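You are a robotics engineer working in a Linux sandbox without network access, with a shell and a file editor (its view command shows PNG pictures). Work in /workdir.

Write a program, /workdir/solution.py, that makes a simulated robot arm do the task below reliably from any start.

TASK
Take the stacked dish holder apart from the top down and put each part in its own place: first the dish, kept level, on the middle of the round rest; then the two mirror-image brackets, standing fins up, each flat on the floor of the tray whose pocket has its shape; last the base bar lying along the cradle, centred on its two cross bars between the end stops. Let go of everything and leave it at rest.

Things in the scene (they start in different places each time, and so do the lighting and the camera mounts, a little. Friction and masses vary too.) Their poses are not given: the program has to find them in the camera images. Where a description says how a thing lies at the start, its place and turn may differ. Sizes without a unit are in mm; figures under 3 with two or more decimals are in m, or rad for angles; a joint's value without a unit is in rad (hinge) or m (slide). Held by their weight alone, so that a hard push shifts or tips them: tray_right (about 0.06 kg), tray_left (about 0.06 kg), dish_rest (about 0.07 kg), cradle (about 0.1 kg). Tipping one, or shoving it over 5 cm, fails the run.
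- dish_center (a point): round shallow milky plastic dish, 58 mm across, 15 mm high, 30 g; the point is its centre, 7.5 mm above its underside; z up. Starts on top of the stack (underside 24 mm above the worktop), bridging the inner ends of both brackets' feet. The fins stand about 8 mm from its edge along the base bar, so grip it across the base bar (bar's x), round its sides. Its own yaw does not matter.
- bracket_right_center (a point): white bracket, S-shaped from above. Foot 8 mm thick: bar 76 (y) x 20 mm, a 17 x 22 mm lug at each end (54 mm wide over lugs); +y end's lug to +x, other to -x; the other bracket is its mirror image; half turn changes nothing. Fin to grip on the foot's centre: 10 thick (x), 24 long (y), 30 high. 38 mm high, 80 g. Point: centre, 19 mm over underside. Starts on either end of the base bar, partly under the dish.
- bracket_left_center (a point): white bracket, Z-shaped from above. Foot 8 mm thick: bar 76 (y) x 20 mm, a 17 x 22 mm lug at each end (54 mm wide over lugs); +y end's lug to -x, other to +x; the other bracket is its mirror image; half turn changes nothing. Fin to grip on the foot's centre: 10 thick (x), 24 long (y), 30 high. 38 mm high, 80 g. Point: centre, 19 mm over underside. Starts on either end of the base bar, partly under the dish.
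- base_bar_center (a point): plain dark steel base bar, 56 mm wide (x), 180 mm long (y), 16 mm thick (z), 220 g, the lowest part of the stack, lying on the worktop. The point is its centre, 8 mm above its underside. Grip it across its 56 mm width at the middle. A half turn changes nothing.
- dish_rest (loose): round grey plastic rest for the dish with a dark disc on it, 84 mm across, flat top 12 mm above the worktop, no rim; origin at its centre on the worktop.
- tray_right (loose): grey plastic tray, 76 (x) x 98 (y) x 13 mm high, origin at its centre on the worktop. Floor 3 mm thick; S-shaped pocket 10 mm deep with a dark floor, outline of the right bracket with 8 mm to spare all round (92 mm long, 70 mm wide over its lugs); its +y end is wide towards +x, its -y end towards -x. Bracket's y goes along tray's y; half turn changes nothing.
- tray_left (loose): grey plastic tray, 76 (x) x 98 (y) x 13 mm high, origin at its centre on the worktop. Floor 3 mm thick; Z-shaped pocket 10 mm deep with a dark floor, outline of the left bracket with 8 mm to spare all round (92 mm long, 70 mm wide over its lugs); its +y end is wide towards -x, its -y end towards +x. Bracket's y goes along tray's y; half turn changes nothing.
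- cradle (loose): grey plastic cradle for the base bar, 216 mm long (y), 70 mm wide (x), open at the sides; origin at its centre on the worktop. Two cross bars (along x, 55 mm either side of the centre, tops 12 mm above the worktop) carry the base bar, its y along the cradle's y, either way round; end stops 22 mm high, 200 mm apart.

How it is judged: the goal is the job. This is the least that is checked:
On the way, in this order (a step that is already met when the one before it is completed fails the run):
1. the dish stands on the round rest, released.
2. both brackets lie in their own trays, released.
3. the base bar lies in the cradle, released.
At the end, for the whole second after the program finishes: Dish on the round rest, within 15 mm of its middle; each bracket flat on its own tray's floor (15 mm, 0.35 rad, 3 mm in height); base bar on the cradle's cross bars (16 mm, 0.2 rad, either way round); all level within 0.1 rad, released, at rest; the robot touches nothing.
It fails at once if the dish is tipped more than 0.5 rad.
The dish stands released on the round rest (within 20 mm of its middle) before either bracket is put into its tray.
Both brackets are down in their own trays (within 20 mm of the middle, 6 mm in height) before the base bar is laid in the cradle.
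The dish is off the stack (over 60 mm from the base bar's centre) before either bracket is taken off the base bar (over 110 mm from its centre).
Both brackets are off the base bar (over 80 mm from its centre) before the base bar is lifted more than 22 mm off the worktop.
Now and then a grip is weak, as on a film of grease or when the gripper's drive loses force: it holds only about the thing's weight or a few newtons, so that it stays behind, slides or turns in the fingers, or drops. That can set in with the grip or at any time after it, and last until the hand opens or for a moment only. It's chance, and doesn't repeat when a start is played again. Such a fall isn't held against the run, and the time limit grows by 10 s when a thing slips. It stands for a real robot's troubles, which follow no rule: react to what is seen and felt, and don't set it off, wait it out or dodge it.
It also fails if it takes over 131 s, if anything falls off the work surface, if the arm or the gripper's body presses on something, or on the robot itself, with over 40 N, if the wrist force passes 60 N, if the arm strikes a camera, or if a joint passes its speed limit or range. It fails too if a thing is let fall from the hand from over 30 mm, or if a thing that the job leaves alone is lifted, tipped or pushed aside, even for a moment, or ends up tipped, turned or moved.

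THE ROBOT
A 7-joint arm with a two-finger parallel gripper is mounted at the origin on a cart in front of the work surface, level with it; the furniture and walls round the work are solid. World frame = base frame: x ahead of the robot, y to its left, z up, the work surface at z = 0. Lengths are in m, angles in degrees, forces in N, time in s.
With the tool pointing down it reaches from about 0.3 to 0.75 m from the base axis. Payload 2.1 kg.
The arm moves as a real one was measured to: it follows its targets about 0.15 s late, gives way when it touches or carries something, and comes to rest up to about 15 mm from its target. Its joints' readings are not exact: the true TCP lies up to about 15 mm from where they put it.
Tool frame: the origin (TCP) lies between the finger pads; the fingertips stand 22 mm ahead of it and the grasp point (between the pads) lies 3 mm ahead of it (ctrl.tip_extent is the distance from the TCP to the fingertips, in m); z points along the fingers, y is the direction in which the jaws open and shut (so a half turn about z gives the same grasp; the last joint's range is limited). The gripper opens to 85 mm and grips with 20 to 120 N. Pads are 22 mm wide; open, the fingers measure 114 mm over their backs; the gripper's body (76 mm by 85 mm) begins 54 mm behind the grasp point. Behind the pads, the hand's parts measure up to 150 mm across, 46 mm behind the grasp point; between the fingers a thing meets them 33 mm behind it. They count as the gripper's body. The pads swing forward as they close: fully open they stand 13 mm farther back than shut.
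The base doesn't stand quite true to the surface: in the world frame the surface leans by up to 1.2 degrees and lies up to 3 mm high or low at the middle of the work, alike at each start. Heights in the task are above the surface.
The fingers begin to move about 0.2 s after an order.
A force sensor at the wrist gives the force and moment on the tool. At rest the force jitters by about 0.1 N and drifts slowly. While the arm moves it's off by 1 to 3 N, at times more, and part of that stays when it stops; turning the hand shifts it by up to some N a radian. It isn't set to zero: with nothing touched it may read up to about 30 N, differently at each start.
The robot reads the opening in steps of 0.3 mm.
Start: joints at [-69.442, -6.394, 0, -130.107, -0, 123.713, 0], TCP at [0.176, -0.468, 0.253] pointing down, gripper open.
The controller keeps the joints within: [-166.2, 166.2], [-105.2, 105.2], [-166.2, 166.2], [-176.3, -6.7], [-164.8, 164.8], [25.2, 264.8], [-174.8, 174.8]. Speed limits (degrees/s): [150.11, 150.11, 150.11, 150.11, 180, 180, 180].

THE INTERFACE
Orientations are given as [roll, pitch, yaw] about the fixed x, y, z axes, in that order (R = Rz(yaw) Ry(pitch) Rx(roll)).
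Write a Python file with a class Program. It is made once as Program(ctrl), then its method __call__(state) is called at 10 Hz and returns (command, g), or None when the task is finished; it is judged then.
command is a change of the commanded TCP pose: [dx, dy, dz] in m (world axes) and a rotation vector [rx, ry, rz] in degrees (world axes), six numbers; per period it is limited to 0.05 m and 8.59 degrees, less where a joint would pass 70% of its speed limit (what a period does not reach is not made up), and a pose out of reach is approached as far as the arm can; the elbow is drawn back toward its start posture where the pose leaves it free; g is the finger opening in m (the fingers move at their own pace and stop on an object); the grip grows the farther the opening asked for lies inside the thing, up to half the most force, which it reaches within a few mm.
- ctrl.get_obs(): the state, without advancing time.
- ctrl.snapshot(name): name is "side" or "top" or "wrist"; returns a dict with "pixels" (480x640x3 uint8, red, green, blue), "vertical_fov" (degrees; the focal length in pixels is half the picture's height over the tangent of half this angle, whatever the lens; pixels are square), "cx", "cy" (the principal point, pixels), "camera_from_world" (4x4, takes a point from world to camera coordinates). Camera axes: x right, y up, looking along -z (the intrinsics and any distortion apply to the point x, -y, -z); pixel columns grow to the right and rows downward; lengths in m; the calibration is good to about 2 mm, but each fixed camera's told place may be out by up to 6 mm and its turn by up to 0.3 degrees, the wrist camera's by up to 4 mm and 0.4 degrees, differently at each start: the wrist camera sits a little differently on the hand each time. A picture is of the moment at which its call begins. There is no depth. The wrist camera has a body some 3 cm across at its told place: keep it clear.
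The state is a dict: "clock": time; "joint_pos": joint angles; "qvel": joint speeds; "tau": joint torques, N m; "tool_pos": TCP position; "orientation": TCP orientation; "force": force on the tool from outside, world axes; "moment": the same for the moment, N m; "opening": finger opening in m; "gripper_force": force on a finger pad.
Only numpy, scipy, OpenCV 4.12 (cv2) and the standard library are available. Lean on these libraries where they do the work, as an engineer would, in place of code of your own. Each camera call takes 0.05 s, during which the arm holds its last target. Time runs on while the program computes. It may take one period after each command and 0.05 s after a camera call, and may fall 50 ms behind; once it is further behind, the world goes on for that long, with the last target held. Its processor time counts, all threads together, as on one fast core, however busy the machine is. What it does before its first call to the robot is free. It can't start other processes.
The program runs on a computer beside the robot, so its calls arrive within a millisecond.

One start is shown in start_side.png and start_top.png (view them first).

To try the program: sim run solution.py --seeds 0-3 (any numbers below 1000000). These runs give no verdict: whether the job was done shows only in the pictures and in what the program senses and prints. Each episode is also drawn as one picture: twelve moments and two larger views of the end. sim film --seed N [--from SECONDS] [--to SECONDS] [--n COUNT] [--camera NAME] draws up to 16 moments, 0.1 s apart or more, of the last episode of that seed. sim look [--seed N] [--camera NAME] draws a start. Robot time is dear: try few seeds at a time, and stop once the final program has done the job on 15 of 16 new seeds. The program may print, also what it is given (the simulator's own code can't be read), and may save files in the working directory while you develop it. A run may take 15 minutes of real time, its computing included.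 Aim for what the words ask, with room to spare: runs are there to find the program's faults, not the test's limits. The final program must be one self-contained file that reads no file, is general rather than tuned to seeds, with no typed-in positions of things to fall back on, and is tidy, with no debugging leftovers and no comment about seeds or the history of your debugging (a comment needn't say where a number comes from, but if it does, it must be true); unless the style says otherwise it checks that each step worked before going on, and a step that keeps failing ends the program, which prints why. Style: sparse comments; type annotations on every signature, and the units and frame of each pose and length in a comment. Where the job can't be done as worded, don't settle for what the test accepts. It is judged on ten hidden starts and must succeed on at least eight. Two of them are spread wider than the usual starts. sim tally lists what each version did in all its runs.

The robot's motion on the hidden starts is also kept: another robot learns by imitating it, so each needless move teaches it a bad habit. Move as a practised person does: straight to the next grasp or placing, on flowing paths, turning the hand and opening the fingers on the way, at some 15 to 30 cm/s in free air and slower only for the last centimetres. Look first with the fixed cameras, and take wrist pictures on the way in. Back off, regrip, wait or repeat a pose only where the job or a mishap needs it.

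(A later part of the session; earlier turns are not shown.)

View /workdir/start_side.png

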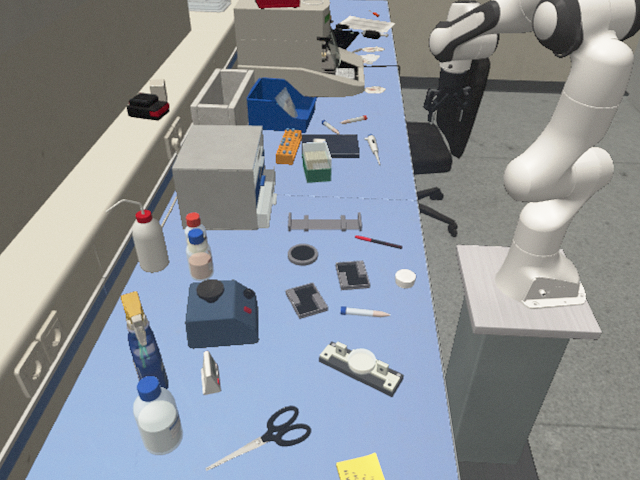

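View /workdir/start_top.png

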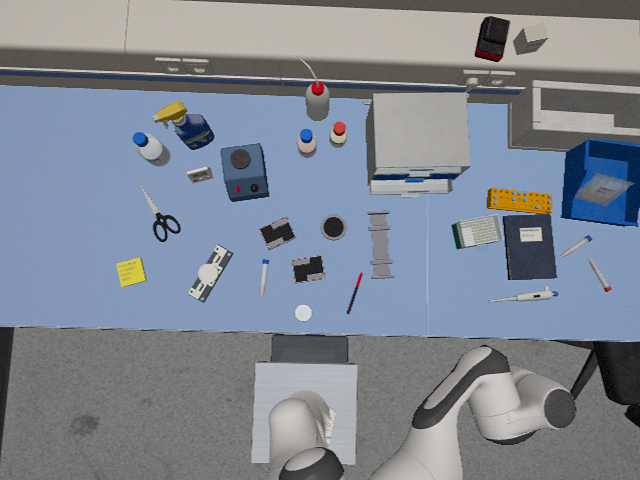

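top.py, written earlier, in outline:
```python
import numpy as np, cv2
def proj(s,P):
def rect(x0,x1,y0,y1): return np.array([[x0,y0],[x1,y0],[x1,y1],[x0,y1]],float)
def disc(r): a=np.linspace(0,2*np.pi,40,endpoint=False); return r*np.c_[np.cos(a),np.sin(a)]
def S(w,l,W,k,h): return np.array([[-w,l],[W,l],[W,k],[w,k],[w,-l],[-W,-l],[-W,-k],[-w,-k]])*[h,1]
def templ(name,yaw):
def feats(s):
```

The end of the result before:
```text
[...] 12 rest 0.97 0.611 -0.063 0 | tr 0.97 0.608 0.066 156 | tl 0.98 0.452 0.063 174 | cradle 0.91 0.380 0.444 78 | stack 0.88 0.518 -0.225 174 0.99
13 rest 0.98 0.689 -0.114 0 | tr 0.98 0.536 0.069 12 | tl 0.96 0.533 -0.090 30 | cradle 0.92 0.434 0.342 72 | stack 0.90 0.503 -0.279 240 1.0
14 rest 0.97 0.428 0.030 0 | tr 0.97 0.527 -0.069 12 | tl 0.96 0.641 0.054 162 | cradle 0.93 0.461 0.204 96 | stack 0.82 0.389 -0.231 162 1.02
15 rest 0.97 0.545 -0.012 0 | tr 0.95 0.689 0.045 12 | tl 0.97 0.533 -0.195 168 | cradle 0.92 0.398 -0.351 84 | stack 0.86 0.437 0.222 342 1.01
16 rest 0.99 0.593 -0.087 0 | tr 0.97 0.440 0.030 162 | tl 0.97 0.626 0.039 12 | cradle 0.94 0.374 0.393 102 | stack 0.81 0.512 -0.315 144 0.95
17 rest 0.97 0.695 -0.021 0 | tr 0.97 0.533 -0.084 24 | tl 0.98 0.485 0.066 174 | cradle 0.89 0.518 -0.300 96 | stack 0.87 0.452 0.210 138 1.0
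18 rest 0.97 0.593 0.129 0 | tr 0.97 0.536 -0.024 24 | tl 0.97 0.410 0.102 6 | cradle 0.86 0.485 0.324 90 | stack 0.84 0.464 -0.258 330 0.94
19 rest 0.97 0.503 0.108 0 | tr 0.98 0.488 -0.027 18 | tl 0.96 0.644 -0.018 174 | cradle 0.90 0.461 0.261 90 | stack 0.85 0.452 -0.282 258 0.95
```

```bash
cd /workdir; (sed '/^if __name__/,$d' top.py; cat <<'E'
import pickle
from scipy.spatial.transform import Rotation as Ro
class Program:
    def __init__(s,c): s.c=c; s.g=s.run(); s.log=[]; s.pics=[]
    def __call__(s,st):
        s.st=st
        r=next(s.g,None)
        if r is None: pickle.dump((s.log,s.pics,s.o),open('/workdir/d/probe.pkl','wb'))
        return r
    def step(s,p,yaw):
        d=np.r_[p-s.p,0,0,yaw-s.yaw]; s.log.append((s.st,p.copy(),yaw,s.op)); s.p=p;s.yaw=yaw
        return d,s.op
    def snap(s,tag):
        st=s.c.get_obs(); s.pics.append((tag,st,s.c.snapshot('wrist')))
    def go(s,p,yaw,T,tag,hold=8):
        p0,y0=s.p.copy(),s.yaw;n=int(T*10)
        for i in range(1,n+1):
            u=i/n;u=u*u*(3-2*u)
            if i==n//2+2: s.snap(tag+'_mv')
            yield s.step(p0+(np.array(p)-p0)*u,y0+(yaw-y0)*u)
        for i in range(hold): yield s.step(s.p,s.yaw)
        s.snap(tag)
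    def run(s):
        s.p=np.array([.176,-.468,.253]);s.yaw=-69.442;s.op=.085
        s.o=o=detect(s.c.snapshot('top'))
        for n in ('cradle','tr','tl','rest','stack'):
            _,x,y,a=o[n]; a=(np.degrees(a)+90+90)%180-90 if n!='rest' else 0
            if n in('tr','tl'): a=-90+(np.degrees(o[n][3])+90)%180-90
            yield from s.go([x,y,.16],a,2.2,n+'16')
            if n=='tr': s.op=.03
            if n=='tl': s.op=.0
            if n=='rest': s.op=.058
            if n=='stack': s.op=.072
            yield from s.go([x,y,.09],a,1,n+'09')
            if n=='stack':
                yield from s.go([x,y,.12],a+90,2,n+'12r')
                for k in range(4):
                    yield from s.go(s.p+[.002,0,-.002],a+90,.1,'small',6)
            else: yield from s.go([x,y,.16],a,.8,n+'up',0)
E
) > probe.py; sim run probe.py --seeds 0; python3 - <<'E'
import pickle,numpy as np,cv2
from scipy.spatial.transform import Rotation as Ro
np.set_printoptions(precision=1,suppress=True,linewidth=200)
log,pics,o=pickle.load(open('d/probe.pkl','rb'))
for st,p,y,g in log[:95]+log[-70:]: print(f"{st['clock']:.2f}",p*1e3,(st['tool_pos']-p)*1e3,st['orientation']-[180*np.sign(st['orientation'][0]),0,y],st['force'],round(st['opening']*1e3,1))
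np.set_printoptions(precision=2)
for t,st,s in pics:
    R=Ro.from_euler('xyz',st['orientation'],degrees=True).as_matrix();W=np.linalg.inv(s['camera_from_world'])
    print(t,R.T@(W[:3,3]-st['tool_pos'])*1e3,Ro.from_matrix(R.T@W[:3,:3]).as_euler('xyz',degrees=True),st['opening'])
P={t:s['pixels'][...,::-1] for t,_,s in pics}
cv2.imwrite('m.png',np.vstack([np.hstack([P[k] for k in r]) for r in (('cradle16','cradle09','tr16'),('tr09','tl09','rest09'),('stack16','stack09','stack12r'),('stack16_mv','tr16_mv','rest16_mv'))]))
E
```

View /workdir/m.png

```text
seed 0: ran (36.68 s, 0.83 s of it while the program computed)
  peaks (forces smoothed over 0.04 s; joint_speed as a share of its limit): {'wrist_N': 1.27, 'joint_speed': 0.45}
seed 0 drawn, picture: /workdir/pics/film_23_0.png
1 run
0.00 [ 177.7 -467.4  252.4] [-2.2 -0.7 -1.6] [-0.   0.3 -0.5] [ 2.6  4.8 -8.1] 85.4
0.98 [ 182.6 -465.6  250.8] [-7.  -2.4  0. ] [-0.   0.3 -1.8] [ 2.5  4.8 -8.1] 85.4
1.08 [ 190.3 -462.8  248.3] [-14.7  -5.2   2.6] [-0.   0.3 -3.8] [ 2.2  4.7 -8.1] 85.4
1.18 [ 200.6 -459.1  244.9] [-23.2  -8.2   5.7] [-0.   0.3 -6.3] [ 1.8  4.4 -7.9] 85.1
1.28 [ 213.1 -454.6  240.8] [-29.6 -10.1   8.6] [-0.1  0.4 -8.3] [ 0.9  4.6 -7.7] 85.1
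1.38 [ 227.5 -449.4  236. ] [-34.3 -10.9  10.7] [ -0.1   0.7 -10.1] [ 2.3  5.8 -7.8] 85.1
1.48 [ 243.5 -443.6  230.7] [-38.2 -11.6  12.3] [ -0.1   1.  -11.5] [ 2.1  5.1 -7.5] 85.1
1.58 [ 260.7 -437.3  225.1] [-41.7 -12.7  13.4] [ -0.1   1.1 -12.7] [ 1.7  5.5 -7.6] 85.1
1.68 [ 279.  -430.8  219. ] [-44.7 -13.6  14.1] [ -0.1   1.1 -13.7] [ 1.3  4.6 -8.3] 85.1
1.78 [ 297.8 -423.9  212.8] [-46.9 -13.9  14.6] [ -0.1   1.1 -14.4] [-0.1  5.3 -8.4] 85.1
1.88 [ 317.  -417.   206.5] [-48.5 -13.5  14.6] [ -0.    1.  -14.9] [ 1.9  4.4 -8.4] 85.1
1.98 [ 336.2 -410.1  200.2] [-49.6 -12.2  14.1] [  0.1   0.8 -15.2] [ 1.2  4.3 -8. ] 85.1
2.08 [ 355.  -403.2  194. ] [-50.1 -10.6  13.8] [  0.2   0.7 -15.3] [ 0.8  4.7 -8.3] 85.1
2.23 [ 373.3 -396.7  187.9] [-41.8  -6.5  11.4] [  0.4   0.5 -13.4] [ 1.7  5.7 -8. ] 85.1
2.33 [ 390.5 -390.4  182.3] [-46.3  -8.6  12.9] [  0.6   0.4 -14.2] [ 0.6  5.5 -7.9] 85.1
2.43 [ 406.5 -384.6  177. ] [-46.8  -9.   13.6] [  0.8   0.2 -14. ] [ 0.6  4.4 -9. ] 85.1
2.53 [ 420.9 -379.4  172.2] [-43.   -6.7  12.8] [  0.8   0.1 -13.2] [-1.6  4.1 -7.8] 85.1
2.63 [ 433.4 -374.9  168.1] [-37.9  -4.   11.1] [  0.8   0.  -12. ] [ 0.8  4.3 -8.2] 85.1
2.73 [ 443.7 -371.2  164.7] [-33.   -2.3   8.9] [  0.8   0.  -10.6] [ 1.4  5.1 -9.6] 85.1
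2.83 [ 451.4 -368.4  162.2] [-27.9  -1.1   6.7] [ 0.9  0.  -9. ] [ 0.8  4.9 -8.3] 85.1
2.93 [ 456.3 -366.6  160.6] [-21.8   0.3   4.4] [ 0.9  0.  -7.1] [ 0.7  4.5 -8. ] 85.1
3.03 [ 458. -366.  160.] [-14.6   2.4   1.8] [ 0.9  0.  -5. ] [ 1.   3.5 -7.2] 85.1
3.13 [ 458. -366.  160.] [-7.9  4.2 -0.6] [ 0.9  0.  -3.1] [ 0.5  3.9 -8.4] 85.1
3.23 [ 458. -366.  160.] [-4.   5.1 -2. ] [ 1.  -0.  -1.9] [ 0.8  3.6 -8.5] 85.1
3.33 [ 458. -366.  160.] [-2.7  5.  -2.4] [ 1.  -0.  -1.4] [ 0.4  3.8 -8.4] 85.1
3.43 [ 458. -366.  160.] [-3.   4.1 -2.3] [ 0.9 -0.  -1.2] [-0.   3.8 -8.1] 85.1
3.53 [ 458. -366.  160.] [-3.4  3.4 -2.3] [ 0.9  0.  -1.1] [ 0.1  4.  -8.4] 85.1
3.63 [ 458. -366.  160.] [-3.4  3.3 -2.4] [ 0.8  0.1 -1.1] [-0.1  3.8 -8.5] 85.1
3.73 [ 458. -366.  160.] [-3.4  3.3 -2.5] [ 0.7  0.1 -1. ] [ 0.1  4.  -8.4] 85.1
3.83 [ 458. -366.  160.] [-3.4  3.2 -2.6] [ 0.7  0.2 -1. ] [ 0.2  3.7 -8.1] 85.1
3.93 [ 458. -366.  158.] [-3.6  2.9 -0.6] [ 0.6  0.3 -0.9] [-0.1  4.  -8.5] 85.1
4.08 [ 458.  -366.   152.7] [-3.8  2.6  4.6] [ 0.6  0.3 -0.9] [ 0.1  3.9 -8.1] 85.1
4.18 [ 458.  -366.   144.9] [-3.9  2.5 12.3] [ 0.5  0.4 -0.9] [ 0.2  3.7 -7.9] 85.1
4.28 [ 458.  -366.   135.4] [-4.4  2.7 19.9] [ 0.6  0.5 -0.9] [ 0.2  3.9 -7.6] 85.1
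4.38 [ 458. -366.  125.] [-4.2  2.6 24.9] [ 0.7  0.6 -0.9] [-0.7  4.3 -7.6] 85.1
4.48 [ 458.  -366.   114.6] [-3.7  2.4 26.3] [ 0.9  0.7 -0.9] [ 0.2  4.2 -8. ] 85.1
4.58 [ 458.  -366.   105.1] [-3.2  2.3 24.4] [ 1.   0.7 -0.9] [ 0.6  3.6 -8.1] 85.1
4.73 [ 458.  -366.    97.3] [-2.8  2.3 15.7] [ 1.2  0.7 -0.9] [ 0.6  3.4 -8.3] 85.1
4.83 [ 458. -366.   92.] [-2.2  2.1 14. ] [ 1.2  0.6 -0.9] [ 0.4  3.6 -8.3] 85.1
4.93 [ 458. -366.   90.] [-2.1  2.   9.6] [ 1.2  0.6 -0.9] [ 0.7  4.4 -7.9] 85.1
5.03 [ 458. -366.   90.] [-2.2  2.1  3.1] [ 1.2  0.6 -0.9] [ 0.5  3.6 -8.5] 85.1
5.13 [ 458. -366.   90.] [-2.1  2.  -1.6] [ 1.1  0.6 -0.9] [-0.4  3.6 -9. ] 85.1
5.23 [ 458. -366.   90.] [-2.   1.8 -3.2] [ 1.1  0.6 -0.9] [ 0.2  3.5 -8.2] 85.1
5.33 [ 458. -366.   90.] [-1.8  1.5 -3.2] [ 1.   0.6 -0.9] [ 0.2  3.8 -8. ] 85.1
5.43 [ 458. -366.   90.] [-1.8  1.3 -3.2] [ 0.9  0.6 -0.9] [ 0.2  3.9 -8.1] 85.1
5.53 [ 458. -366.   90.] [-1.9  1.2 -3.2] [ 0.9  0.6 -0.8] [ 0.3  3.7 -8.1] 85.1
5.63 [ 458. -366.   90.] [-2.   1.  -3.3] [ 0.8  0.7 -0.8] [ 0.   3.9 -8. ] 85.1
5.73 [ 458. -366.   90.] [-2.1  0.9 -3.3] [ 0.8  0.7 -0.8] [ 0.4  3.7 -7.8] 85.1
5.83 [ 458. -366.   93.] [-2.2  0.8 -6.4] [ 0.7  0.8 -0.7] [ 0.3  3.8 -8.2] 85.1
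5.98 [ 458.  -366.   100.9] [ -2.3   0.6 -14.3] [ 0.7  0.8 -0.7] [ 0.2  3.8 -8. ] 85.1
6.08 [ 458.  -366.   112.1] [ -2.2   0.5 -25.5] [ 0.6  0.8 -0.7] [ 0.3  4.1 -8.6] 85.1
6.18 [ 458. -366.  125.] [ -1.3  -0.4 -35.9] [ 0.4  0.7 -0.6] [-0.1  3.9 -8.6] 85.1
6.28 [ 458.  -366.   137.9] [  1.5  -3.  -40.9] [-0.2  0.1 -0.6] [-0.9  3.6 -8.9] 85.1
6.38 [ 458.  -366.   149.1] [  4.2  -5.6 -39.7] [-0.9 -0.4 -0.6] [ 0.1  3.3 -8.7] 85.1
6.53 [ 458. -366.  157.] [  4.4  -6.  -26.7] [-1.2 -0.6 -0.6] [-0.7  3.1 -7.5] 85.1
6.63 [ 458. -366.  160.] [  3.5  -5.3 -19.9] [-1.2 -0.6 -0.6] [-0.   3.9 -8.1] 85.1
6.73 [ 458.3 -364.3  160. ] [  2.6  -6.6 -12.2] [-1.2 -0.5 -0. ] [ 0.1  3.4 -7.9] 85.1
6.88 [ 459.2 -359.5  160. ] [  1.1 -11.1  -5.1] [-1.2 -0.5  1.5] [ 0.3  3.9 -7.4] 85.1
6.98 [ 460.6 -351.9  160. ] [ -0.2 -17.9  -4.7] [-1.1 -0.5  3.9] [ 0.   3.6 -8.4] 85.1
7.08 [ 462.4 -341.7  160. ] [ -0.9 -25.6  -4.9] [-0.9 -0.5  7.2] [ 0.   3.4 -8. ] 85.1
7.18 [ 464.7 -329.3  160. ] [ -0.3 -32.9  -5.5] [-0.7 -0.5 10.1] [-0.3  3.5 -7.5] 85.1
7.28 [ 467.3 -315.1  160. ] [  0.7 -38.4  -7. ] [-0.4 -0.4 12.4] [ 0.4  3.  -8.6] 85.1
7.38 [ 470.2 -299.2  160. ] [  1.  -42.   -8.1] [-0.2 -0.2 14.4] [ 0.3  3.7 -8.1] 85.1
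7.48 [ 473.3 -282.2  160. ] [  0.7 -44.6  -8.1] [-0.1  0.1 16. ] [ 0.4  4.3 -8.4] 85.1
7.58 [ 476.6 -264.1  160. ] [ -0.2 -46.7  -7.4] [-0.1  0.3 17.3] [ 1.5  3.9 -8.8] 85.1
7.68 [ 480.  -245.5  160. ] [ -1.4 -48.   -6.7] [-0.1  0.6 18.2] [-0.7  3.9 -7.8] 85.1
7.78 [ 483.5 -226.5  160. ] [ -2.6 -48.7  -6.2] [-0.2  0.8 18.9] [ 1.2  5.  -8.3] 85.1
7.88 [ 487.  -207.5  160. ] [ -3.8 -48.7  -5.9] [-0.3  1.1 19.2] [ 1.1  5.3 -7. ] 85.1
7.98 [ 490.4 -188.9  160. ] [ -4.7 -48.2  -5.6] [-0.6  1.3 19.2] [-0.3  4.  -8.1] 85.1
8.13 [ 493.7 -170.8  160. ] [ -4.1 -39.   -5.1] [-0.9  1.3 16.9] [ 1.2  5.4 -8.2] 85.1
8.23 [ 496.8 -153.8  160. ] [ -5.7 -43.8  -4.8] [-1.   1.2 17.6] [ 1.2  4.2 -7.2] 85.1
8.33 [ 499.7 -137.9  160. ] [ -6.2 -44.8  -4.9] [-1.1  1.1 17.2] [ 1.7  2.4 -7.4] 85.1
8.43 [ 502.3 -123.7  160. ] [ -5.1 -40.2  -5.1] [-1.2  0.9 16.3] [ 0.9  3.9 -8.1] 85.1
8.53 [ 504.6 -111.3  160. ] [ -3.9 -33.9  -5.1] [-1.3  0.8 15. ] [ 2.3  6.1 -8.9] 85.1
8.63 [ 506.4 -101.1  160. ] [ -3.3 -28.5  -4.9] [-1.4  0.6 13.3] [ 2.8  3.7 -9.1] 85.1
8.73 [507.8 -93.5 160. ] [ -2.8 -23.7  -4.7] [-1.4  0.5 11.3] [ 3.5  5.3 -7.5] 85.1
8.83 [508.7 -88.7 160. ] [ -2.1 -18.1  -4.6] [-1.5  0.3  8.9] [ 2.4  5.1 -8.9] 85.1
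8.93 [509. -87. 160.] [ -1.  -11.3  -4.6] [-1.5  0.2  6.3] [ 1.4  5.  -7.9] 85.1
9.03 [509. -87. 160.] [ 0.  -5.4 -4.7] [-1.5  0.2  4. ] [ 2.8  4.5 -7.1] 85.1
9.13 [509. -87. 160.] [ 0.5 -2.4 -4.7] [-1.5  0.1  2.6] [ 3.   5.  -7.9] 85.1
9.23 [509. -87. 160.] [ 0.6 -2.  -4.7] [-1.5  0.1  1.9] [ 2.8  4.6 -8.2] 85.1
9.33 [509. -87. 160.] [ 0.6 -2.2 -4.7] [-1.5  0.1  1.7] [ 3.   4.7 -8.1] 85.1
9.43 [509. -87. 160.] [ 0.5 -2.4 -4.7] [-1.5  0.1  1.6] [ 2.9  4.7 -8. ] 85.1
9.53 [509. -87. 160.] [ 0.4 -2.8 -4.7] [-1.5  0.1  1.5] [ 3.1  4.5 -8.4] 85.1
9.63 [509. -87. 160.] [ 0.4 -3.  -4.7] [-1.5  0.1  1.5] [ 3.   4.6 -8.2] 85.1
9.73 [509. -87. 160.] [ 0.4 -2.9 -4.7] [-1.5  0.1  1.5] [ 2.9  4.6 -8.3] 85.1
9.83 [509. -87. 158.] [ 0.4 -2.9 -2.8] [-1.5  0.   1.5] [ 2.9  4.5 -8.1] 85.1
9.98 [509.  -87.  152.7] [ 0.4 -2.9  2.5] [-1.5  0.   1.5] [ 2.9  4.6 -8.1] 85.1
10.08 [509.  -87.  144.9] [ 0.1 -2.9  9.9] [-1.5  0.   1.5] [ 3.2  4.9 -7.9] 85.1
10.18 [509.  -87.  135.4] [-0.9 -2.8 17.6] [-1.5 -0.   1.5] [ 3.2  5.  -7.9] 72.9
10.28 [509. -87. 125.] [-3.  -2.4 23.7] [-1.4 -0.   1.5] [ 2.7  4.4 -7.6] 58.6
10.38 [509.  -87.  114.6] [-4.6 -1.9 26.5] [-1.3 -0.   1.5] [ 2.7  4.8 -8. ] 43.4
10.48 [509.  -87.  105.1] [-5.3 -1.5 25.8] [-1.3  0.1  1.5] [ 3.3  4.6 -7.6] 30.2
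10.63 [509.  -87.   97.3] [-5.1 -1.2 17.3] [-1.3  0.2  1.4] [ 3.7  3.8 -8.5] 29.8
10.73 [509. -87.  92.] [-4.3 -1.2 14.9] [-1.2  0.3  1.4] [ 3.3  4.3 -8.1] 29.8
27.98 [497. 267. 125.] [-1.5 -2.3 23.3] [-1.4 -0.3  1.6] [ 2.1  4.7 -7.7] 71.9
28.08 [497.  267.  114.6] [-3.1 -3.1 26. ] [-1.3 -0.3  1.6] [ 2.6  4.8 -7.3] 71.9
28.18 [497.  267.  105.1] [-3.8 -3.4 25.2] [-1.3 -0.3  1.6] [ 1.8  4.9 -8.3] 71.9
28.33 [497.  267.   97.3] [-3.6 -3.3 16.7] [-1.4 -0.2  1.5] [ 2.   5.6 -8.3] 71.9
28.43 [497. 267.  92.] [-3.  -2.9 14.4] [-1.3 -0.2  1.5] [ 1.3  4.6 -8. ] 71.9
28.53 [497. 267.  90.] [-2.7 -2.7  9.5] [-1.3 -0.1  1.5] [ 1.8  4.6 -8. ] 71.9
28.63 [497. 267.  90.] [-2.7 -2.7  3. ] [-1.3 -0.1  1.5] [ 2.1  5.  -8.5] 71.9
28.73 [497. 267.  90.] [-2.5 -2.6 -1.6] [-1.3 -0.1  1.5] [ 1.8  5.2 -8.6] 71.9
28.83 [497. 267.  90.] [-2.3 -2.5 -3.2] [-1.2 -0.1  1.5] [ 2.   5.  -8.6] 71.9
28.93 [497. 267.  90.] [-2.1 -2.4 -3.1] [-1.2 -0.1  1.5] [ 2.  5. -8.] 71.9
29.03 [497. 267.  90.] [-2.  -2.4 -3. ] [-1.2 -0.1  1.5] [ 2.   4.9 -7.9] 71.9
29.13 [497. 267.  90.] [-1.9 -2.4 -3. ] [-1.2 -0.1  1.5] [ 1.9  4.9 -7.9] 71.9
29.23 [497. 267.  90.] [-1.9 -2.4 -3. ] [-1.2 -0.1  1.5] [ 2.   4.9 -8.1] 71.9
29.33 [497. 267.  90.] [-1.9 -2.5 -3. ] [-1.2 -0.1  1.5] [ 1.9  4.9 -7.9] 71.9
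29.43 [497.  267.   90.2] [-1.9 -2.5 -3.3] [-1.2 -0.1  0.8] [ 1.9  4.9 -8. ] 71.9
29.58 [497.  267.   90.8] [-1.9 -2.5 -3.9] [-1.2 -0.1 -1. ] [ 1.9  5.  -8.1] 71.9
29.68 [497.  267.   91.8] [-1.9 -2.4 -4.9] [-1.2 -0.1 -4. ] [ 2.   4.9 -8.3] 71.9
29.78 [497.  267.   93.1] [-2.1 -2.1 -6.2] [-1.2 -0.1 -7.7] [ 1.8  5.4 -7.9] 71.9
29.88 [497.  267.   94.7] [-2.1 -1.8 -7.7] [ -1.1  -0.1 -11. ] [ 2.1  5.  -8.4] 71.9
29.98 [497.  267.   96.5] [-2.1 -1.8 -9.5] [ -1.1  -0.  -13.7] [ 2.5  5.4 -8.4] 71.9
30.08 [497.  267.   98.5] [ -2.   -1.4 -11. ] [ -1.1   0.  -15.8] [ 2.   4.8 -8.2] 71.9
30.18 [497.  267.  100.6] [ -2.   -0.2 -11.7] [ -0.9   0.2 -17.5] [ 1.8  4.3 -7.4] 71.9
30.28 [497.  267.  102.8] [ -1.7   1.1 -11.8] [ -0.6   0.3 -18.8] [ 2.1  5.1 -8.2] 71.9
30.38 [497. 267. 105.] [ -0.8   1.6 -11.7] [ -0.3   0.4 -19.7] [ 1.8  5.2 -8.6] 71.9
30.48 [497.  267.  107.2] [  0.2   1.8 -11.7] [ -0.1   0.3 -20.2] [ 0.8  4.7 -8.1] 71.9
30.58 [497.  267.  109.4] [  0.9   2.3 -11.8] [  0.2   0.2 -20.2] [ 1.4  3.6 -8.4] 71.9
30.73 [497.  267.  111.5] [  1.9   3.1 -10.9] [  0.5   0.  -17.6] [-0.2  4.7 -7.8] 71.9
30.83 [497.  267.  113.5] [  2.4   3.5 -11.4] [  0.6  -0.1 -18.3] [ 1.2  4.5 -8.4] 71.9
30.93 [497.  267.  115.3] [  2.8   4.1 -11.6] [  0.7  -0.3 -17.7] [ 0.1  3.8 -7.8] 71.9
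31.03 [497.  267.  116.9] [  3.4   4.6 -11.2] [  0.7  -0.5 -16.5] [-0.1  3.7 -8.8] 71.9
31.13 [497.  267.  118.2] [  4.1   4.9 -10.5] [  0.8  -0.8 -14.7] [ 0.4  3.  -7.9] 71.9
31.23 [497.  267.  119.2] [ 4.3  5.  -9.8] [  0.8  -0.9 -12.4] [ 0.6  4.2 -8.4] 71.9
31.33 [497.  267.  119.8] [ 4.2  5.1 -9. ] [ 0.7 -1.  -9.8] [-0.1  3.3 -7.6] 71.9
31.43 [497. 267. 120.] [ 4.1  5.2 -8. ] [ 0.6 -1.  -6.7] [-0.2  2.5 -7.7] 71.9
31.53 [497. 267. 120.] [ 4.   5.1 -7.2] [ 0.6 -1.1 -4. ] [ 0.3  3.3 -7.7] 71.9
31.63 [497. 267. 120.] [ 4.   5.  -6.7] [ 0.5 -1.1 -2.3] [-0.   3.4 -8. ] 71.9
31.73 [497. 267. 120.] [ 4.   5.  -6.7] [ 0.5 -1.1 -1.5] [ 0.2  3.2 -7.9] 71.9
31.83 [497. 267. 120.] [ 4.   5.  -6.7] [ 0.5 -1.1 -1.2] [ 0.1  3.2 -8.2] 71.9
31.93 [497. 267. 120.] [ 3.9  5.  -6.7] [ 0.5 -1.1 -1.1] [ 0.1  3.  -8.3] 71.9
32.03 [497. 267. 120.] [ 4.   5.  -6.7] [ 0.5 -1.1 -1. ] [ 0.2  3.1 -8.1] 71.9
32.13 [497. 267. 120.] [ 4.   4.9 -6.7] [ 0.5 -1.1 -0.9] [ 0.1  3.1 -8.2] 71.9
32.23 [497. 267. 120.] [ 4.2  4.5 -6.7] [ 0.5 -1.1 -0.9] [ 0.   3.1 -8.3] 71.9
32.33 [499. 267. 118.] [ 2.3  4.2 -4.8] [ 0.4 -1.1 -0.9] [-0.   3.  -8.3] 71.9
32.48 [499. 267. 118.] [ 2.4  4.  -5. ] [ 0.3 -1.  -0.8] [-0.1  3.3 -8.1] 71.9
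32.58 [499. 267. 118.] [ 2.5  3.6 -5.1] [ 0.2 -1.  -0.8] [ 0.   3.2 -8.1] 71.9
32.68 [499. 267. 118.] [ 2.9  2.8 -5.2] [ 0.2 -1.  -0.8] [-0.   2.9 -7.9] 71.9
32.78 [499. 267. 118.] [ 3.1  2.3 -5.2] [ 0.1 -1.  -0.8] [-0.1  2.9 -7.8] 71.9
32.88 [499. 267. 118.] [ 3.1  2.3 -5.3] [ 0.  -1.  -0.7] [-0.  3. -8.] 71.9
32.98 [499. 267. 118.] [ 3.1  2.3 -5.4] [-0.  -1.  -0.7] [-0.2  3.1 -7.9] 71.9
33.08 [501. 267. 116.] [ 1.1  2.2 -3.5] [-0.1 -1.  -0.7] [-0.1  3.1 -7.9] 71.9
33.23 [501. 267. 116.] [ 1.3  1.8 -3.6] [-0.2 -1.  -0.6] [ 0.1  3.1 -7.8] 71.9
33.33 [501. 267. 116.] [ 1.5  1.4 -3.6] [-0.2 -1.  -0.6] [ 0.1  3.2 -8. ] 71.9
33.43 [501. 267. 116.] [ 1.9  0.6 -3.7] [-0.3 -1.  -0.6] [ 0.1  3.  -7.7] 71.9
33.53 [501. 267. 116.] [ 2.   0.3 -3.7] [-0.3 -0.9 -0.6] [-0.1  3.  -8.1] 71.9
33.63 [501. 267. 116.] [ 2.   0.3 -3.8] [-0.4 -0.9 -0.6] [ 0.   3.2 -8.3] 71.9
33.73 [501. 267. 116.] [ 1.9  0.4 -3.8] [-0.4 -0.9 -0.5] [-0.1  3.3 -8.2] 71.9
33.83 [503. 267. 114.] [-0.   0.2 -1.9] [-0.5 -0.9 -0.5] [ 0.2  3.1 -8.2] 71.9
33.98 [503. 267. 114.] [ 0.1 -0.  -1.9] [-0.5 -0.9 -0.5] [-0.   3.1 -8. ] 71.9
34.08 [503. 267. 114.] [ 0.3 -0.4 -1.9] [-0.6 -0.9 -0.5] [ 0.1  3.1 -7.8] 71.9
34.18 [503. 267. 114.] [ 0.6 -1.  -2. ] [-0.6 -0.9 -0.5] [-0.1  3.1 -8.2] 71.9
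34.28 [503. 267. 114.] [ 0.7 -1.2 -2. ] [-0.6 -0.9 -0.5] [-0.   3.1 -7.9] 71.9
34.38 [503. 267. 114.] [ 0.6 -1.1 -2. ] [-0.6 -0.9 -0.5] [ 0.   2.9 -8. ] 71.9
34.48 [503. 267. 114.] [ 0.5 -0.9 -2.1] [-0.6 -0.9 -0.5] [ 0.1  3.  -8.1] 71.9
34.58 [505. 267. 112.] [-1.5 -0.9 -0.1] [-0.6 -0.9 -0.5] [ 0.1  2.9 -8.1] 71.9
34.73 [505. 267. 112.] [-1.5 -1.  -0.1] [-0.6 -0.9 -0.5] [ 0.  3. -8.] 71.9
34.83 [505. 267. 112.] [-1.5 -1.4 -0.6] [-0.6 -0.8 -0.5] [ 0.1  3.4 -7.7] 71.9
34.93 [505. 267. 112.] [-1.2 -2.  -1.5] [-0.6 -0.8 -0.5] [ 0.1  3.1 -8.4] 71.9
35.03 [505. 267. 112.] [-1.  -2.1 -2.1] [-0.6 -0.7 -0.5] [ 0.1  3.1 -8.5] 71.9
35.13 [505. 267. 112.] [-0.9 -1.9 -2.2] [-0.6 -0.7 -0.5] [ 0.3  3.  -8.2] 71.9
35.23 [505. 267. 112.] [-0.8 -1.6 -2.1] [-0.6 -0.7 -0.5] [ 0.1  3.1 -8.1] 71.9
cradle16_mv [ -71.62    8.02 -121.32] [163.48  -0.01 -90.09] 0.085089
cradle16 [ -71.62    8.02 -121.32] [163.48  -0.01 -90.09] 0.085089
cradle09_mv [ -71.62    8.02 -121.32] [163.48  -0.01 -90.09] 0.085089
cradle09 [ -71.62    8.02 -121.32] [163.48  -0.01 -90.09] 0.085089
cradleup_mv [ -71.62    8.02 -121.31] [163.48  -0.01 -90.09] 0.085089
cradleup [ -71.62    8.02 -121.32] [163.48  -0.01 -90.09] 0.085089
tr16_mv [ -71.62    8.02 -121.32] [163.48  -0.01 -90.09] 0.085089
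tr16 [ -71.62    8.02 -121.32] [163.48  -0.01 -90.09] 0.085089
tr09_mv [ -71.62    8.02 -121.32] [163.48  -0.01 -90.09] 0.030171
tr09 [ -71.62    8.02 -121.32] [163.48  -0.01 -90.09] 0.029832
trup_mv [ -71.62    8.02 -121.32] [163.48  -0.01 -90.09] 0.029832
trup [ -71.62    8.02 -121.32] [163.48  -0.01 -90.09] 0.029832
tl16_mv [ -71.62    8.02 -121.32] [163.48  -0.01 -90.09] 0.029832
tl16 [ -71.62    8.02 -121.32] [163.48  -0.01 -90.09] 0.029832
tl09_mv [ -71.62    8.02 -121.32] [163.48  -0.01 -90.09] 0.0
tl09 [ -71.62    8.02 -121.32] [163.48  -0.01 -90.09] 0.0
tlup_mv [ -71.62    8.02 -121.32] [163.48  -0.01 -90.09] 0.0
tlup [ -71.62    8.02 -121.32] [163.48  -0.01 -90.09] 0.0
rest16_mv [ -71.62    8.02 -121.31] [163.48  -0.01 -90.09] 0.0
rest16 [ -71.62    8.02 -121.32] [163.48  -0.01 -90.09] 0.0
rest09_mv [ -71.62    8.02 -121.32] [163.48  -0.01 -90.09] 0.057291
rest09 [ -71.62    8.02 -121.32] [163.48  -0.01 -90.09] 0.057969
restup_mv [ -71.62    8.02 -121.32] [163.48  -0.01 -90.09] 0.057969
restup [ -71.62    8.02 -121.32] [163.48  -0.01 -90.09] 0.057969
stack16_mv [ -71.62    8.02 -121.32] [163.48  -0.01 -90.09] 0.057969
stack16 [ -71.62    8.02 -121.32] [163.48  -0.01 -90.09] 0.057969
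stack09_mv [ -71.62    8.02 -121.32] [163.48  -0.01 -90.09] 0.071868
stack09 [ -71.61    8.02 -121.32] [163.48  -0.01 -90.09] 0.071868
stack12r_mv [ -71.62    8.03 -121.32] [163.48  -0.01 -90.09] 0.071868
stack12r [ -71.62    8.02 -121.32] [163.48  -0.01 -90.09] 0.071868
small [ -71.62    8.02 -121.32] [163.48  -0.01 -90.09] 0.071868
small [ -71.62    8.02 -121.31] [163.48  -0.01 -90.09] 0.071868
small [ -71.62    8.02 -121.32] [163.48  -0.01 -90.09] 0.071868
small [ -71.62    8.02 -121.32] [163.48  -0.01 -90.09] 0.071868
```

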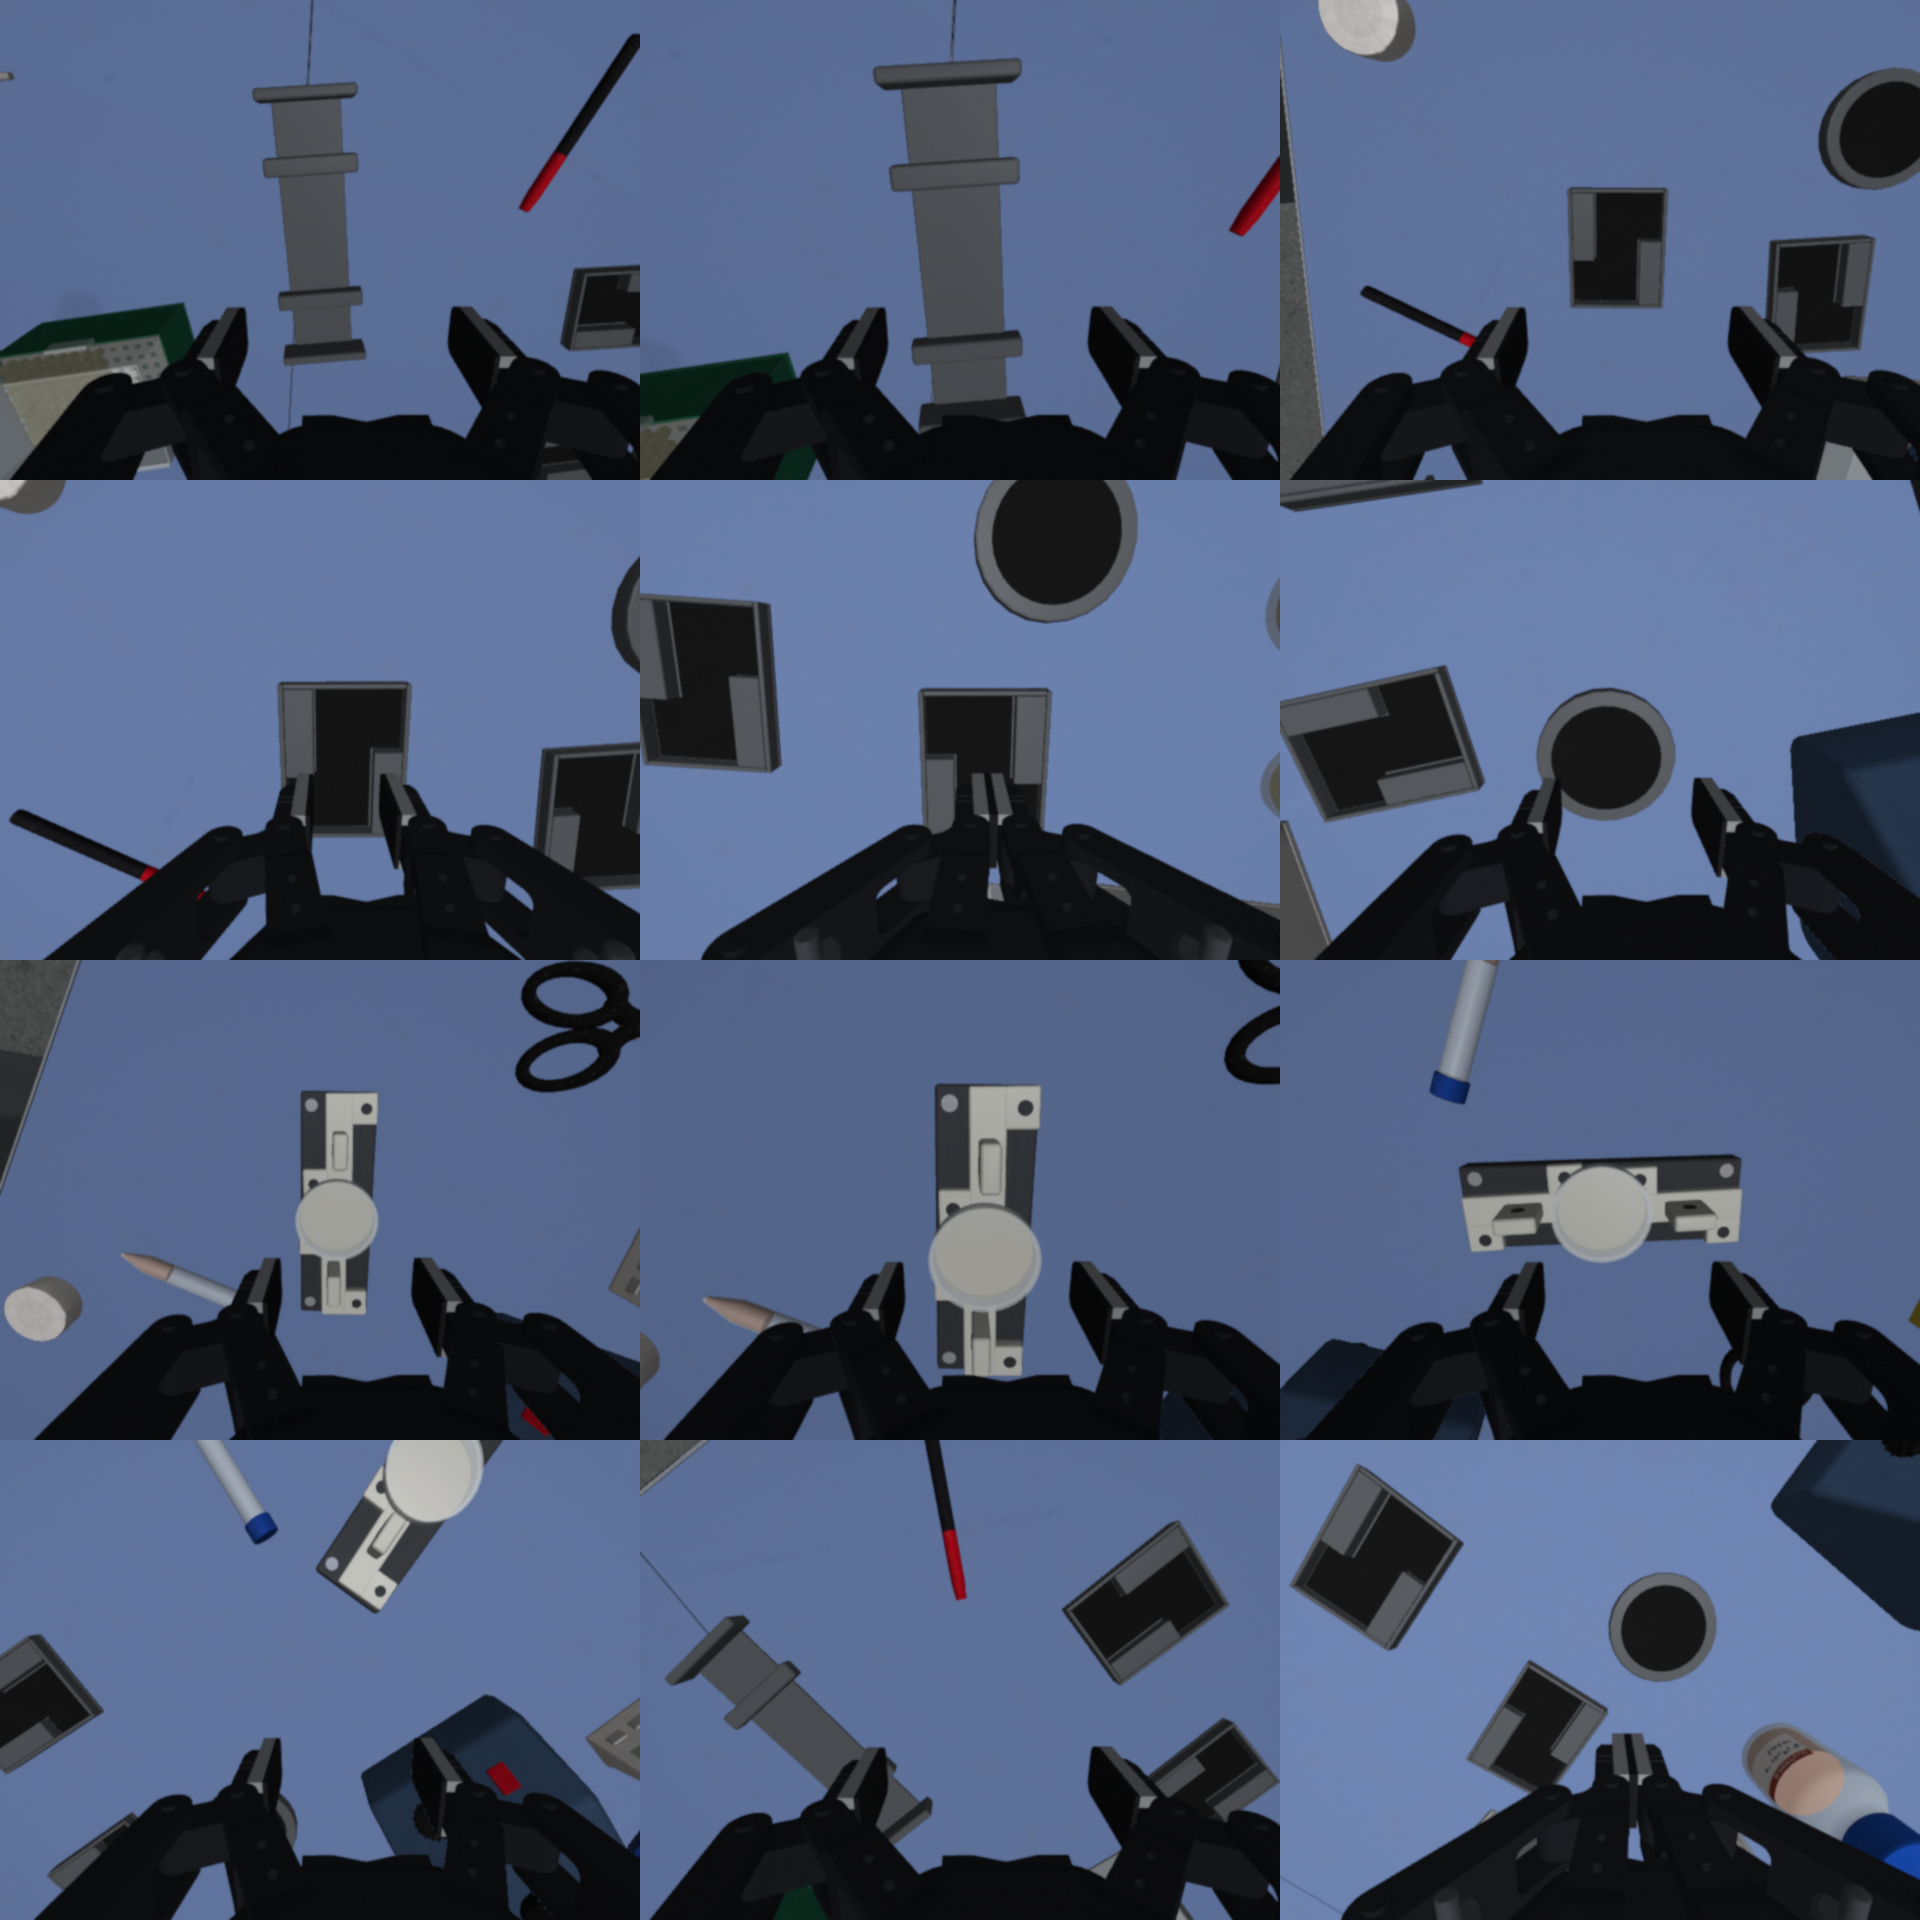

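```bash
cd /workdir; python3 - <<'E'
import pickle,numpy as np,cv2
from top import proj
log,pics,o=pickle.load(open('d/probe.pkl','rb'))
P={t:s for t,_,s in pics}
def orth(t,n,z,W=.06,H=.125):
    _,x,y,a=o[n];u,v=np.meshgrid(np.arange(-W,W,.00025),np.arange(H,-H,-.00025))
    Q=np.stack([x+u*np.cos(a)-v*np.sin(a),y+u*np.sin(a)+v*np.cos(a),0*u+z],-1)
    uv=proj(P[t],Q).astype('f4');im=cv2.remap(P[t]['pixels'][...,::-1],uv[...,0],uv[...,1],cv2.INTER_CUBIC)
    return cv2.convertScaleAbs(im,alpha=1.4)
cv2.imwrite('m.png',np.hstack([orth('cradle09','cradle',.012),orth('tr16','tr',.013),orth('rest09','rest',.012),orth('stack09','stack',.024)]))
im=P['stack12r']['pixels'].astype('f4');im2=P['cradle09']['pixels'].astype('f4')
ch=lambda im:np.clip((im[...,2]-im[...,0])*3+30,0,255)
a=np.hstack([cv2.resize(P['stack12r']['pixels'][170:340,160:480,::-1],None,fx=3,fy=3,interpolation=2),cv2.resize(P['tr09']['pixels'][190:360,200:520,::-1],None,fx=3,fy=3,interpolation=2)])
b=np.hstack([ch(im),ch(im2),ch(P['tr09']['pixels'].astype('f4'))]).astype('u1')
cv2.imwrite('z.png',np.vstack([cv2.convertScaleAbs(a,alpha=1.4),cv2.cvtColor(b,8)]))
E
```

View /workdir/m.png

View /workdir/z.png

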